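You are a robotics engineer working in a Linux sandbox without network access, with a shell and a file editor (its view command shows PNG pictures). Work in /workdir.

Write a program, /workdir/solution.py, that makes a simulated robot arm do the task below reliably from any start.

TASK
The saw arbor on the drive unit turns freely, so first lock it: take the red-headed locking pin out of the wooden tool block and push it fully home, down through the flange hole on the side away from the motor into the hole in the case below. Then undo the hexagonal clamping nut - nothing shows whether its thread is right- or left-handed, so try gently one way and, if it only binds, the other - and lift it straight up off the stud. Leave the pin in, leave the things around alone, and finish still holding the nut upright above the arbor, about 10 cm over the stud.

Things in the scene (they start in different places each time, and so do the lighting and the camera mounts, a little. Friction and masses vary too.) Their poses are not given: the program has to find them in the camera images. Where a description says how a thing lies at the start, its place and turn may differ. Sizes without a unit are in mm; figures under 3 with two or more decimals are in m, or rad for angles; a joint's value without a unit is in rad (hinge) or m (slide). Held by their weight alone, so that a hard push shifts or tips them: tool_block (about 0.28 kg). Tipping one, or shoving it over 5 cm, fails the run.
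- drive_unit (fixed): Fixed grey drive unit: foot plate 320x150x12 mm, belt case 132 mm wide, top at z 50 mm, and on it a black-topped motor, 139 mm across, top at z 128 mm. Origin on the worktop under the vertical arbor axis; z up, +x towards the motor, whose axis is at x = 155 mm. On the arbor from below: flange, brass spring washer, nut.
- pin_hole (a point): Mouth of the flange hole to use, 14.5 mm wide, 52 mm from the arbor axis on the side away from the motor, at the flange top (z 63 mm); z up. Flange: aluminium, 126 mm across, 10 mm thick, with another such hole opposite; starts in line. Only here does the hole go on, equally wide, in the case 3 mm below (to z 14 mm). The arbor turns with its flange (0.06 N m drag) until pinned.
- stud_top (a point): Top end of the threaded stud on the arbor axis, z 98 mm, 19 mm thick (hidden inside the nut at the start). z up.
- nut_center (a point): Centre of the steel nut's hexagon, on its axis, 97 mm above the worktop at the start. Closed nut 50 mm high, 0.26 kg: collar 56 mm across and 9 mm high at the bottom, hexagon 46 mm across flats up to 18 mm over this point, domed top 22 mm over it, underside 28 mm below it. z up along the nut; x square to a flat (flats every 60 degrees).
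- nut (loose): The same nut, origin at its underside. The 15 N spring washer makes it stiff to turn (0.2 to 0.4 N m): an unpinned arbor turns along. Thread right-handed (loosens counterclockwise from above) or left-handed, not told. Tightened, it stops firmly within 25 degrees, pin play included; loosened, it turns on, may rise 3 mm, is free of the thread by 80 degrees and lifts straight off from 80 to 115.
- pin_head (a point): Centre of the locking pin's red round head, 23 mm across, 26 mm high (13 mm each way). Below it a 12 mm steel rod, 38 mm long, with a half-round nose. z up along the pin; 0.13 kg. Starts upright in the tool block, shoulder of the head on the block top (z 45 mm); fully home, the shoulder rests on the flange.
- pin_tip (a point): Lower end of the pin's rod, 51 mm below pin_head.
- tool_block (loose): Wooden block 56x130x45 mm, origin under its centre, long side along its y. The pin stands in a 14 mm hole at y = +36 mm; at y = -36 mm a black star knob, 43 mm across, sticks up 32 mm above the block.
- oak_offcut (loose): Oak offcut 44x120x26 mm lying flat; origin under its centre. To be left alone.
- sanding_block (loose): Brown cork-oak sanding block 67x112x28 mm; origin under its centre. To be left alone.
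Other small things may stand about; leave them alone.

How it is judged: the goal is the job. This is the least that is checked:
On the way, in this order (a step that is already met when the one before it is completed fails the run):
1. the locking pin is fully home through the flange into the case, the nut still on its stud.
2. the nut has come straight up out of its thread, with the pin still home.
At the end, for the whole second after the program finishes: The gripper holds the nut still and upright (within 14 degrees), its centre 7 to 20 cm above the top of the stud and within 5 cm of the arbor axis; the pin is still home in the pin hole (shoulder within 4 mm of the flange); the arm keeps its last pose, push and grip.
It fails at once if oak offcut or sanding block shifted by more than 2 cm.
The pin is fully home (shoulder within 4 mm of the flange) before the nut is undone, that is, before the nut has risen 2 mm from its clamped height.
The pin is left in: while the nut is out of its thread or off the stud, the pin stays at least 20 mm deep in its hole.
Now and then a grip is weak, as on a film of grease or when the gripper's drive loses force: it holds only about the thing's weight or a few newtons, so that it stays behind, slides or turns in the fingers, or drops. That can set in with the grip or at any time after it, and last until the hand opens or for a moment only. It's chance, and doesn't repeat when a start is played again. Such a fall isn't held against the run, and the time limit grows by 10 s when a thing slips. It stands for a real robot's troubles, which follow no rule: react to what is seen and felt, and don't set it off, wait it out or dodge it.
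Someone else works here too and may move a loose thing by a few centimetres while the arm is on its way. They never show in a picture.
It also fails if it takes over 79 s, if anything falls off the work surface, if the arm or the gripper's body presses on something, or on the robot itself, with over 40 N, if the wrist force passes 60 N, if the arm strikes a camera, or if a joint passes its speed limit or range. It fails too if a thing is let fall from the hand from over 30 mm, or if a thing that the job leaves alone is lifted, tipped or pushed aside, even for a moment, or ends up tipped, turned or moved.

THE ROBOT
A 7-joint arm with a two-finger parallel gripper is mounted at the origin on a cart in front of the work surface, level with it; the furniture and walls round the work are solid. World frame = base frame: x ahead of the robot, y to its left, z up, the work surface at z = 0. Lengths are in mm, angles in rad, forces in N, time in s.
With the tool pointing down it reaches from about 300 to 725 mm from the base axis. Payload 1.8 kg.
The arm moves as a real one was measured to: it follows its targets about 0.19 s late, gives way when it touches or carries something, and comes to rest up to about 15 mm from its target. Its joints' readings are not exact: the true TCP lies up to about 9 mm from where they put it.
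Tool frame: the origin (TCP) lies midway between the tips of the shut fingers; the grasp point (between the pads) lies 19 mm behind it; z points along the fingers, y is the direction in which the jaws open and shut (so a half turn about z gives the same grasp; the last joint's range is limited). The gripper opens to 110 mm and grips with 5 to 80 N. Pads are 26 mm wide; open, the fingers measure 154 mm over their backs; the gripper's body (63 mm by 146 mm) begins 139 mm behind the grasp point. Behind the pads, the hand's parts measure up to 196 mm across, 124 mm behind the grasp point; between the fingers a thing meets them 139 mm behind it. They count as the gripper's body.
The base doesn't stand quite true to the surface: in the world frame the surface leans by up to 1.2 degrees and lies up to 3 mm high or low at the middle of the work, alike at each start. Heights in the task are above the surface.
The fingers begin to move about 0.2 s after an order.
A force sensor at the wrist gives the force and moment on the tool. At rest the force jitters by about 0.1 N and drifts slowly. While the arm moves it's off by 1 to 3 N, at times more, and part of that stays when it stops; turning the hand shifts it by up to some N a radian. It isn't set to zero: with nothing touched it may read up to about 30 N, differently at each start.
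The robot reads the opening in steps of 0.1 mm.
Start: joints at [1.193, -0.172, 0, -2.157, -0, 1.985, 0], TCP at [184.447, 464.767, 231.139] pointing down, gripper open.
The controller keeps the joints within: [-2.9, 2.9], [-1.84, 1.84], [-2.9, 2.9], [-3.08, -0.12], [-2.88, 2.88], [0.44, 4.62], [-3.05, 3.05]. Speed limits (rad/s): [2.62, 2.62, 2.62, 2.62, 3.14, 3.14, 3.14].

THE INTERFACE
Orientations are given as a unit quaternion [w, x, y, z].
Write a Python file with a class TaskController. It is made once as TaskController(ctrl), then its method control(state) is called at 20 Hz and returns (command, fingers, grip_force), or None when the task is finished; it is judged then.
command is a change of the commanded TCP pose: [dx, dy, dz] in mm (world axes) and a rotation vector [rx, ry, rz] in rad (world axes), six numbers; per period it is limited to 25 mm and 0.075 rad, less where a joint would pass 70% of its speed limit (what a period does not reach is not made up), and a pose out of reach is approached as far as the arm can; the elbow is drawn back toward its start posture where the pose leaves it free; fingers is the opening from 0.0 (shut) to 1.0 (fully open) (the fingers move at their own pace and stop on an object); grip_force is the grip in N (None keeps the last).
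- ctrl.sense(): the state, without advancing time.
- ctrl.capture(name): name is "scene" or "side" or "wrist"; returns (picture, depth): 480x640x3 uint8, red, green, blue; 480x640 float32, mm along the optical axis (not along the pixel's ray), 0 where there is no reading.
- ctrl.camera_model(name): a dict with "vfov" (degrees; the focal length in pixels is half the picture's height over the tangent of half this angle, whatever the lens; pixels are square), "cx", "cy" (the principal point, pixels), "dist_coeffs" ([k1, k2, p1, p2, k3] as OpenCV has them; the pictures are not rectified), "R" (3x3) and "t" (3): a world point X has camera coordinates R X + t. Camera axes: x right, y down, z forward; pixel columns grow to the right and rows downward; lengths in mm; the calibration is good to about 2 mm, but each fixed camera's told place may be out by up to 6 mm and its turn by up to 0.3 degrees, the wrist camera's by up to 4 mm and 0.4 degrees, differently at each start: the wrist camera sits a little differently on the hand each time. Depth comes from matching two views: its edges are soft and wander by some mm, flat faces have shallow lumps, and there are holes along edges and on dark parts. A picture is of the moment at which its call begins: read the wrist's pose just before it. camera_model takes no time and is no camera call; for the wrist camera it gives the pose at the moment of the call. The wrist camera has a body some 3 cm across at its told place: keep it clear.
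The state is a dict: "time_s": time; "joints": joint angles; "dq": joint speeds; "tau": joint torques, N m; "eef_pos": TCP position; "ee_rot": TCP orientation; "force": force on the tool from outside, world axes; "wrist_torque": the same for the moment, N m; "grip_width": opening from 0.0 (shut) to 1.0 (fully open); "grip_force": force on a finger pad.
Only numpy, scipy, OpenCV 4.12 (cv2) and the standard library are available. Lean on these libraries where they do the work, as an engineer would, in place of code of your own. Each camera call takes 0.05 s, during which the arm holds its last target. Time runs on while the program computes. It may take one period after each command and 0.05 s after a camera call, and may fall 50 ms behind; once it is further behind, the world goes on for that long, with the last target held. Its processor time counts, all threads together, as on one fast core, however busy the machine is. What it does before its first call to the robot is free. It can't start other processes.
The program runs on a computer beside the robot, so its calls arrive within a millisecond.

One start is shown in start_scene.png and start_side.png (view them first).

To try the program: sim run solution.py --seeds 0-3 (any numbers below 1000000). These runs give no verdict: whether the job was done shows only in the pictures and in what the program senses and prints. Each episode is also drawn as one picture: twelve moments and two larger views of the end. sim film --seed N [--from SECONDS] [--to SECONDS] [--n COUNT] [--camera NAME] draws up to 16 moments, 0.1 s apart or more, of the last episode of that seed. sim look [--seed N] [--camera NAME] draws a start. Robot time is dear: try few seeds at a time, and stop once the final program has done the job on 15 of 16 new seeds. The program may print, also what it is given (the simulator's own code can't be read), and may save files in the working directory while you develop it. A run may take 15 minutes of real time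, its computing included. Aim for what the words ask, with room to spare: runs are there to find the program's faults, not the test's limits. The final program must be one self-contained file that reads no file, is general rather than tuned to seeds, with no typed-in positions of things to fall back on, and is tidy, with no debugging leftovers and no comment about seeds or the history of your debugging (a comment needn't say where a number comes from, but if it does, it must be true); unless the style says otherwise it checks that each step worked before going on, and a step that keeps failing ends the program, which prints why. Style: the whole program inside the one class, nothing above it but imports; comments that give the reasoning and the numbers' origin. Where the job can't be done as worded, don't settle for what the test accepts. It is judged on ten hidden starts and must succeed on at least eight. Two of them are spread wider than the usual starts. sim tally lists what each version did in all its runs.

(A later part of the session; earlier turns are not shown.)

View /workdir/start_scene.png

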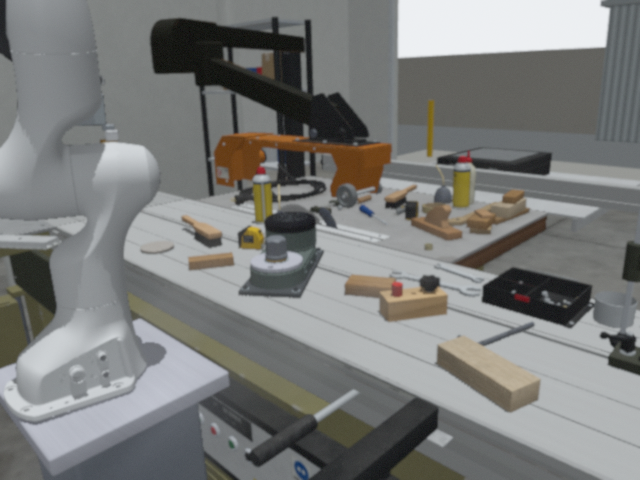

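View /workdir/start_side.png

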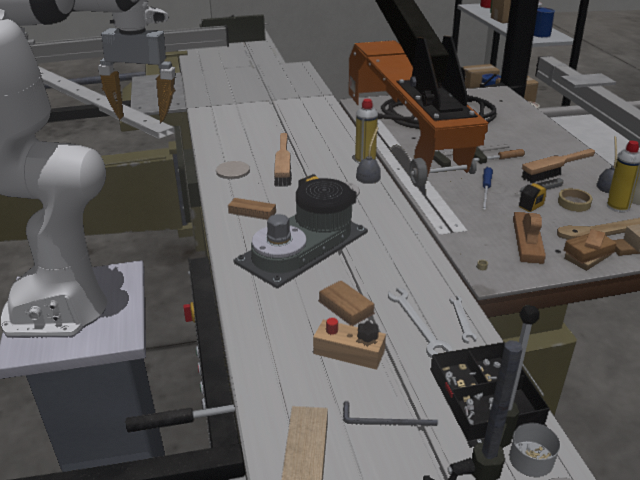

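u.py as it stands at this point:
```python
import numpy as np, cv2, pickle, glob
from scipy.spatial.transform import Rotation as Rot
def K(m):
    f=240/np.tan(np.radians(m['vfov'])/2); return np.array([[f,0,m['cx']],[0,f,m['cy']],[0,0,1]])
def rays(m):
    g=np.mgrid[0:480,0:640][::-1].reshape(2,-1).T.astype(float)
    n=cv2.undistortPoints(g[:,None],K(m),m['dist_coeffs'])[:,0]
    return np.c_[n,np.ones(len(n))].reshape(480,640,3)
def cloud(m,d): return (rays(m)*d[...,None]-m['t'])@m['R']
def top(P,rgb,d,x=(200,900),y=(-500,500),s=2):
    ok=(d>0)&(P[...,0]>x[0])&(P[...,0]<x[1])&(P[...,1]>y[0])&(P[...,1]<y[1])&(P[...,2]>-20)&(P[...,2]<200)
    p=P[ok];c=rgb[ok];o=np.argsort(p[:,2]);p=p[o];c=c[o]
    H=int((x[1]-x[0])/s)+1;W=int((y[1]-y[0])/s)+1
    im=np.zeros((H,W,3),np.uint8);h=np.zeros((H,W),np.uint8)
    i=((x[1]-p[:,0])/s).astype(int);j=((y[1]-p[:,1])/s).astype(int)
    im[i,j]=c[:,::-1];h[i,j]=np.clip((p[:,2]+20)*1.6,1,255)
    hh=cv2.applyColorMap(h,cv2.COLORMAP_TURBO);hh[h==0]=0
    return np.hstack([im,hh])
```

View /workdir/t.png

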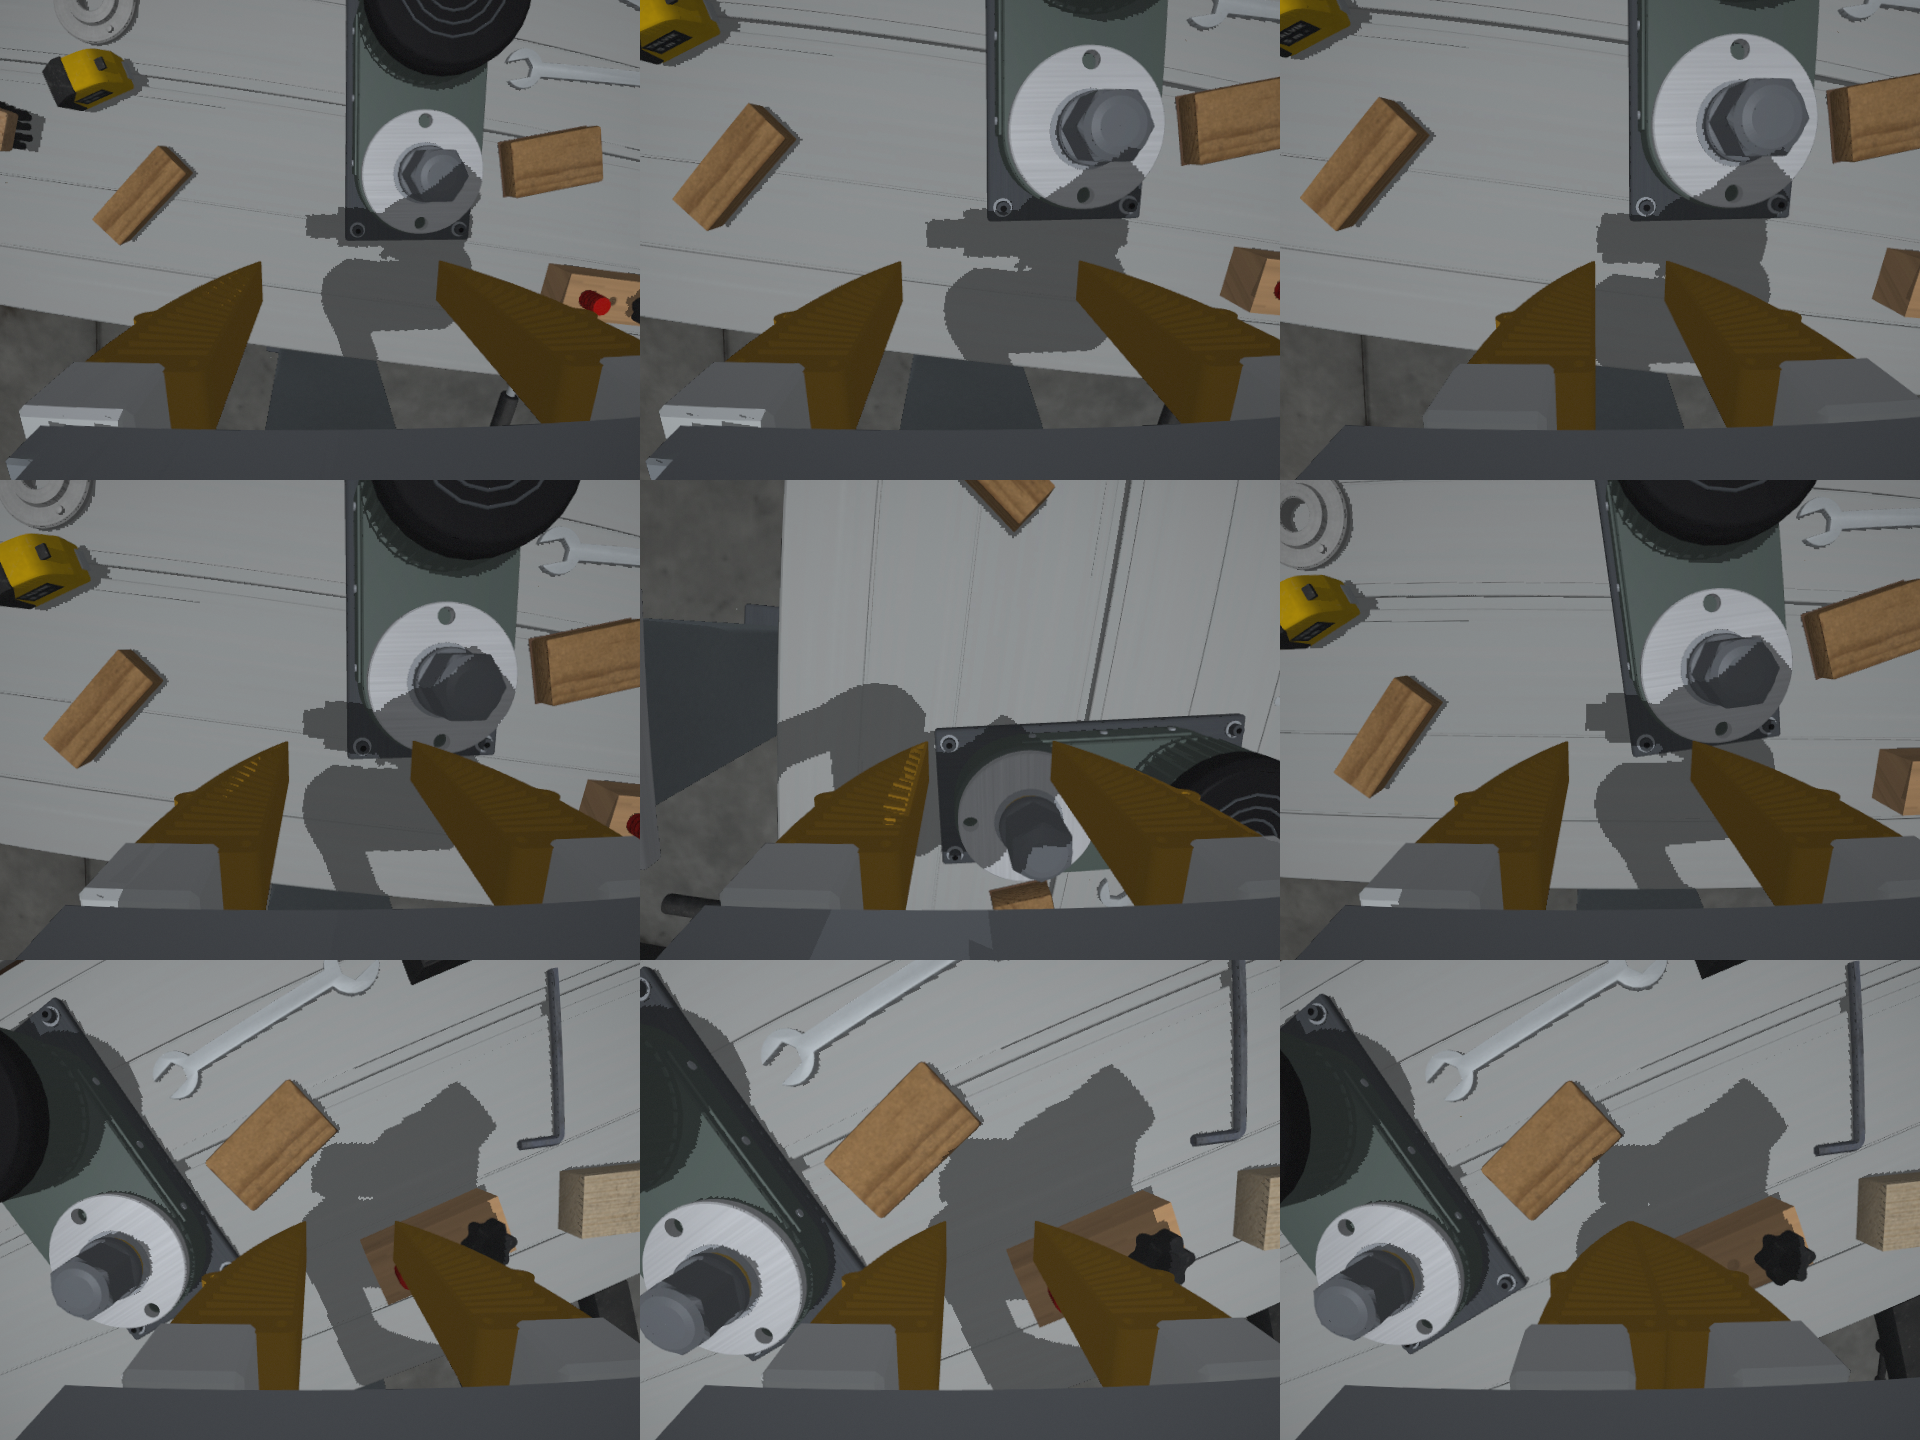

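```bash
cd /workdir; cat > a3.py <<'E'
from u import *
np.set_printoptions(precision=2,suppress=True,linewidth=200)
log,caps=pickle.load(open('data/m0.pkl','rb'))
def plane(q):
    A=np.c_[q[:,:2]-[560,-20],np.ones(len(q))];k=np.ones(len(q),bool)
    for tol in (10,6,4,2,2):
        c=np.linalg.lstsq(A[k],q[k,2],rcond=None)[0];k=abs(A@c-q[:,2])<tol
    return c,np.std((A@c-q[:,2])[k])
tops=[]
for st,m,rgb,d in caps:
    P=cloud(m,d);q=P[(d>0)&(abs(P[...,2])<20)&(P[...,0]>340)];c,s=plane(q)
    h=P[...,2]-(P[...,:2]-[560,-20])@c[:2]-c[2]
    r=np.linalg.norm(P[...,:2]-[570,-15],axis=-1)
    fl=(d>0)&(r<56)&(r>38)&(abs(h-63)<6); nt=(d>0)&(r<12)&(h>105)&(h<125)
    print(np.degrees(c[:2]),c[2].round(1),s.round(2),np.median(h[fl]).round(1),h[fl].std().round(2),np.median(h[nt]).round(1), np.median(P[(d>0)&(r<40)&(h>110)&(h<125)],0))
    hh=cv2.applyColorMap(np.clip(h*2,0,255).astype(np.uint8),cv2.COLORMAP_TURBO);hh[d==0]=0;tops.append(hh)
z=lambda im,x,y:cv2.resize(im[y:y+200,x:x+200],None,fx=4,fy=4,interpolation=cv2.INTER_CUBIC)
cv2.imwrite('t.png',np.vstack([np.hstack([z(caps[2][2][...,::-1],355,20),z(tops[2],355,20)]),np.hstack([z(caps[3][2][...,::-1],350,100),z(caps[4][2][...,::-1],280,230)])]))
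E
python3 a3.py; for s in $(seq 10 33); do sim look --seed $s --camera wrist; done | tail -1; ls pics
```

View /workdir/t.png

```text
[ 0.43 -0.34] 9.7 0.83 63.0 0.96 119.7 [568.93 -14.07 128.48]
[ 0.35 -0.25] 9.6 0.79 63.1 0.93 119.7 [567.57 -11.11 128.41]
[ 0.33 -0.21] 9.5 0.78 63.1 0.92 119.7 [567.18 -10.46 128.41]
[ 0.38 -0.23] 9.3 0.78 63.0 0.93 119.6 [568.65 -10.89 128.07]
[ 0.17 -0.75] 10.0 0.78 63.1 0.92 119.7 [568.59 -11.04 128.69]
[ 0.42 -0.22] 9.3 0.78 63.1 0.9 119.7 [568.54 -10.76 128.09]
[ 0.01 -0.49] 5.4 0.79 63.0 0.92 119.6 [565.45 -21.72 124.04]
[ 0.03 -0.42] 5.6 0.76 63.0 0.87 119.5 [565.14 -22.38 124.2 ]
[ 0.03 -0.47] 5.4 0.78 63.0 0.89 119.6 [565.49 -22.03 124.06]
picture: /workdir/pics/look_28.png
film_5_0.png
look_1.png
look_10.png
look_11.png
look_12.png
look_13.png
look_14.png
look_15.png
look_16.png
look_17.png
look_18.png
look_19.png
look_2.png
look_20.png
look_21.png
look_22.png
look_23.png
look_24.png
look_25.png
look_26.png
look_27.png
look_28.png
look_3.png
look_4.png
look_5.png
look_6.png
look_7.png
look_8.png
look_9.png
```

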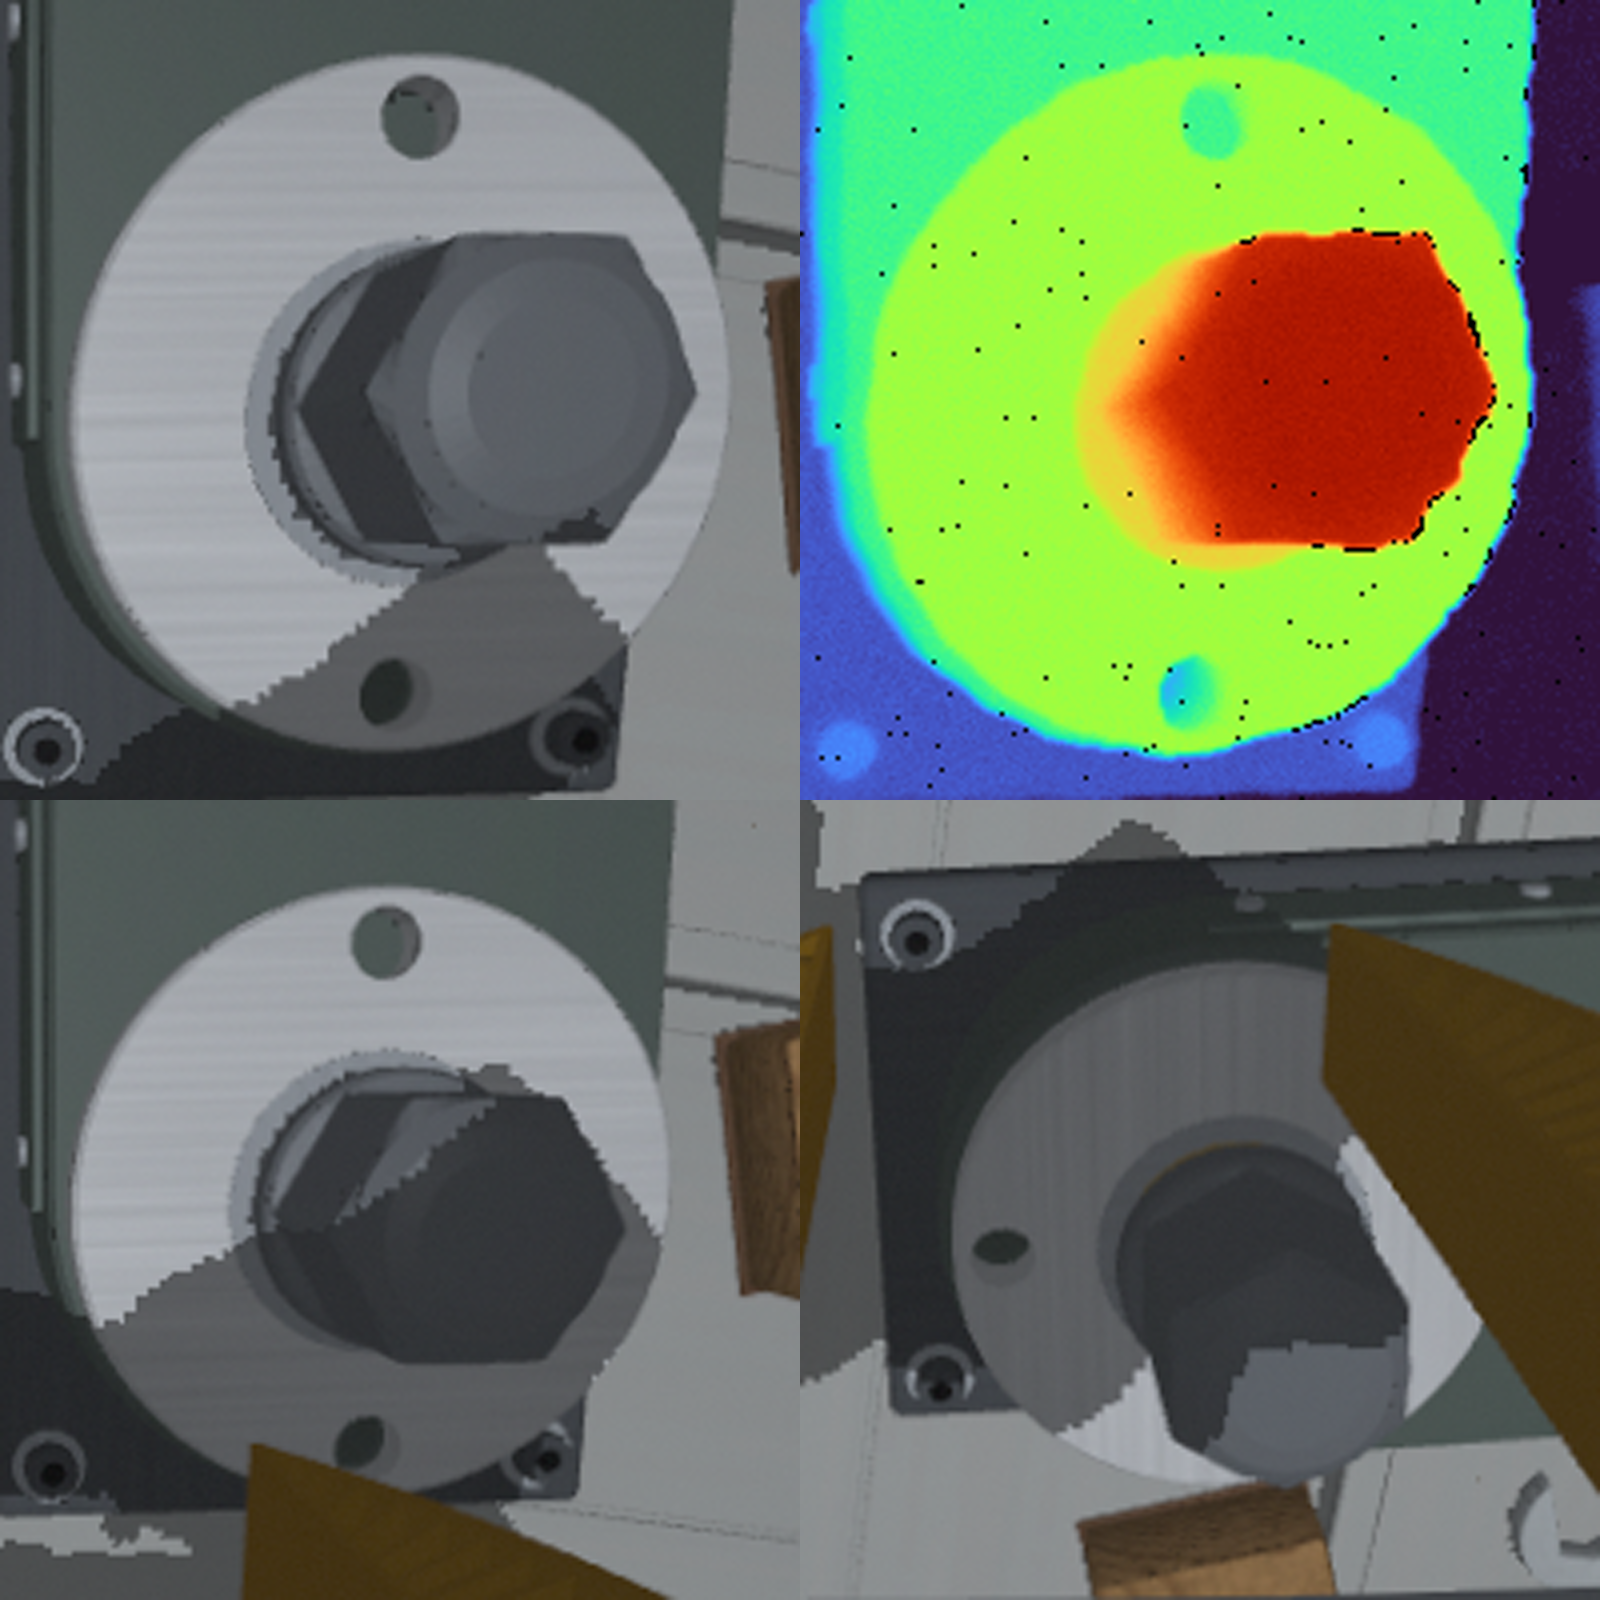

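```bash
cd /workdir; cat > a4.py <<'E'
from u import *
np.set_printoptions(precision=2,suppress=True,linewidth=200)
d=pickle.load(open(sorted(glob.glob('data/s*'))[0],'rb'));m=d['wrist'][0];st=d['st']
R=Rot.from_quat(st['ee_rot'],scalar_first=True).as_matrix()
o=R.T@(-m['R'].T@m['t']-st['eef_pos']);Rc=R.T@m['R'].T
crops=[];A=[]
for k in range(4,29):
    im=cv2.imread('pics/look_%d.png'%k);tips=[]
    for x0,s in ((225,1),(405,-1)):
        c=cv2.resize(im[235:295,x0:x0+60],None,fx=4,fy=4,interpolation=cv2.INTER_CUBIC).astype(float)
        mk=((c[...,0]<0.42*c[...,2])&(c[...,1]>0.55*c[...,2])).astype(np.uint8)
        n,l,stt,_=cv2.connectedComponentsWithStats(mk);v,u=np.nonzero(l==1+np.argmax(stt[1:,4]))
        j=np.argmax(s*u*0.6-v);tips.append([x0+(u[j]+.5)/4-.5,235+(v[j]+.5)/4-.5])
        c=c.astype(np.uint8);cv2.circle(c,(int(u[j]),int(v[j])),2,(0,0,255),-1)
        if k<16:crops.append(c)
    n=cv2.undistortPoints(np.array(tips)[:,None],K(m),m['dist_coeffs'])[:,0];r=np.c_[n,[1,1]]@Rc.T;r/=r[:,2:]
    L=110/np.linalg.norm(r[1]-r[0]);mid=o+L*r.mean(0);A.append(mid)
    print(k,np.array(tips).ravel(),mid,np.degrees(np.arctan2(*(r[1]-r[0])[:2])).round(2))
print(np.mean(A,0),np.std(A,0))
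cv2.imwrite('t.png',np.vstack([np.hstack(crops[i:i+6]) for i in (0,6,12,18)]))
for f in sorted(glob.glob('data/s*')):
    d=pickle.load(open(f,'rb'));m,rgb,dep=d['wrist'];P=(cloud(m,dep)-st['eef_pos'])@R
    for s in(-1,1):
      k=(dep>0)&(P[...,2]<10)&(P[...,2]>-80)&(s*P[...,1]>45)&(s*P[...,1]<90)
      print([ (z,np.percentile(P[k&(abs(P[...,2]-z)<2)][:,0],95).round(1),np.percentile(s*P[k&(abs(P[...,2]-z)<2)][:,1],[5,97]).round(1).tolist()) for z in(-5,-15,-30,-50,-70)])
E
python3 a4.py | sed 's/np.float64//g'
```

View /workdir/t.png

```text
4 [253.88 259.88 434.88 292.88] [  3.67  -2.66 -13.16] -10.85
5 [255.12 259.88 432.12 259.38] [10.89 -3.   -1.38] 0.12
6 [262.12 260.88 439.38 261.12] [10.18  1.44 -2.04] -0.14
7 [257.88 256.88 438.38 256.62] [13.8  -0.55 -5.38] 0.04
8 [261.88 257.88 442.38 258.12] [13.08  1.91 -5.65] -0.13
Traceback (most recent call last):
  File "/workdir/a4.py", line 12, in <module>
    n,l,stt,_=cv2.connectedComponentsWithStats(mk);v,u=np.nonzero(l==1+np.argmax(stt[1:,4]))
                                                                       ~~~~~~~~~^^^^^^^^^^^
ValueError: attempt to get argmax of an empty sequence
```

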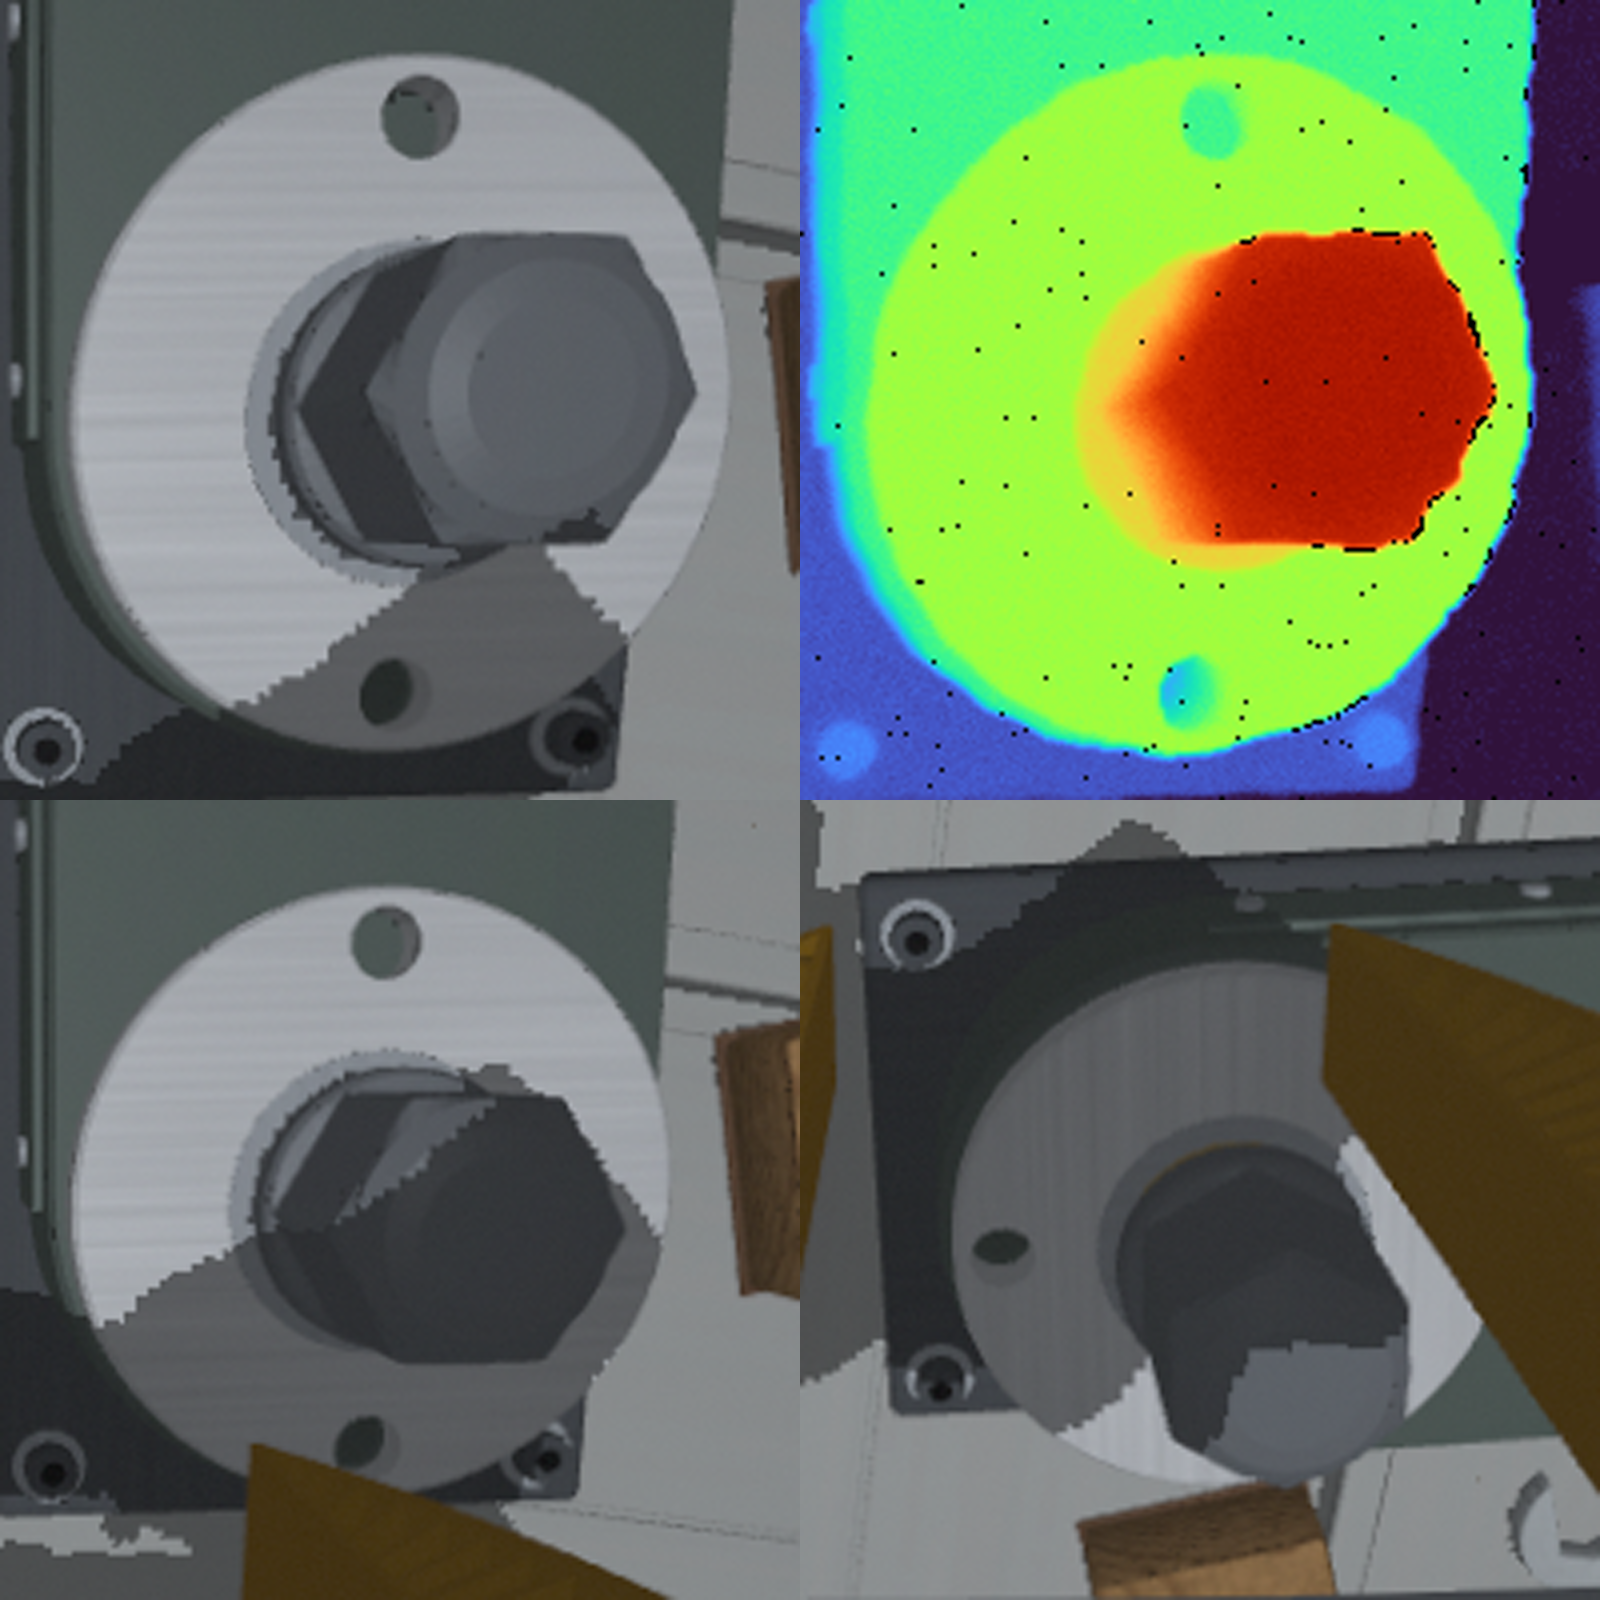

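```bash
cd /workdir; python3 - <<'E'
s=open('a4.py').read()
s=s.replace("mk=((c[...,0]<0.42*c[...,2])&(c[...,1]>0.55*c[...,2])).astype(np.uint8)","y=np.clip(c[...,1]-c[...,0],0,255);ref=np.median(y[160:200,20:80] if s>0 else y[160:200,170:230]);mk=(y>0.5*ref).astype(np.uint8)").replace("if k<16:","if k<28:").replace("for i in (0,6,12,18)","for i in range(0,48,8)").replace("i:i+6","i:i+8")
open('a4.py','w').write(s)
E
python3 a4.py | sed 's/np.float64//g'
```

View /workdir/t.png

```text
4 [254.12 259.88 432.12 234.62] [19.08 -3.95 -2.78] 8.28
5 [255.12 259.62 431.88 234.62] [18.78 -3.6  -1.18] 8.26
6 [262.12 260.88 436.38 234.62] [17.69  0.22  1.65] 8.79
7 [257.88 256.88 433.88 234.62] [19.29 -1.96  0.37] 7.38
8 [262.12 257.62 437.38 234.62] [18.87  0.52  1.14] 7.66
9 [260.12 259.62 429.38 234.62] [16.46 -2.08  8.47] 8.62
10 [252.12 258.12 431.38 234.62] [19.9  -4.85 -3.9 ] 7.66
11 [258.12 261.62 434.12 234.62] [18.02 -1.95 -0.73] 8.96
12 [257.88 254.62 435.62 234.62] [20.42 -1.53 -1.36] 6.57
13 [259.62 261.62 434.38 234.62] [17.65 -1.27  0.83] 9.02
14 [255.88 257.88 433.38 234.62] [19.46 -2.91 -1.71] 7.65
15 [258.12 258.12 429.38 234.62] [17.51 -2.88  6.18] 8.01
16 [259.62 255.88 436.88 234.62] [19.93 -0.58 -0.99] 7.0
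17 [260.12 258.62 435.38 234.62] [18.6  -0.76  0.92] 8.0
18 [259.12 260.38 435.62 234.62] [18.5  -1.18 -1.04] 8.52
19 [254.38 251.62 433.12 234.62] [21.53 -3.41 -2.04] 5.55
20 [254.38 259.62 432.62 234.62] [19.22 -3.73 -3.02] 8.19
21 [256.88 262.62 432.12 234.62] [17.54 -2.92 -0.06] 9.32
22 [263.88 255.62 437.88 234.62] [19.05  1.44  3.15] 7.05
23 [256.88 252.62 435.38 234.62] [21.18 -1.94 -1.91] 5.89
24 [259.12 261.62 434.88 234.62] [17.95 -1.38 -0.42] 8.97
25 [258.88 258.88 433.38 234.62] [18.3  -1.71  1.81] 8.11
26 [263.88 253.62 438.38 234.62] [19.76  1.6   2.91] 6.36
27 [257.12 256.88 433.38 234.62] [19.37 -2.38  0.05] 7.37
28 [259.12 250.62 434.88 234.62] [20.96 -1.06  1.87] 5.31
[19.   -1.77  0.33] [1.22 1.59 2.73]
[(-5, (9.0), [54.3, 85.8]), (-15, (9.6), [54.1, 71.8]), (-30, (9.7), [54.3, 75.5]), (-50, (9.8), [54.5, 78.0]), (-70, (9.9), [54.2, 84.3])]
[(-5, (8.3), [55.9, 74.9]), (-15, (8.5), [55.7, 71.7]), (-30, (9.2), [55.8, 74.8]), (-50, (9.2), [55.5, 79.7]), (-70, (9.3), [55.3, 84.5])]
[(-5, (10.2), [58.1, 79.3]), (-15, (10.9), [57.3, 68.8]), (-30, (11.1), [57.3, 71.5]), (-50, (11.1), [57.3, 80.2]), (-70, (11.4), [57.0, 85.5])]
[(-5, (10.1), [51.8, 80.6]), (-15, (10.6), [51.4, 67.1]), (-30, (10.8), [51.5, 68.6]), (-50, (11.5), [51.3, 74.7]), (-70, (11.7), [51.5, 80.6])]
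[(-5, (11.4), [55.4, 83.5]), (-15, (12.5), [54.8, 80.5]), (-30, (12.4), [54.8, 75.1]), (-50, (12.4), [54.9, 77.9]), (-70, (12.8), [54.7, 84.5])]
[(-5, (11.3), [55.0, 72.5]), (-15, (11.8), [54.8, 67.1]), (-30, (12.3), [54.9, 72.7]), (-50, (12.6), [54.7, 77.5]), (-70, (12.9), [54.7, 83.5])]
[(-5, (9.1), [54.6, 72.3]), (-15, (10.0), [53.7, 68.4]), (-30, (10.2), [53.9, 67.9]), (-50, (10.3), [53.9, 78.2]), (-70, (10.5), [53.4, 82.7])]
[(-5, (9.1), [55.6, 67.5]), (-15, (10.0), [55.6, 74.3]), (-30, (10.6), [55.7, 74.5]), (-50, (10.6), [55.6, 79.7]), (-70, (10.7), [55.8, 85.1])]
```

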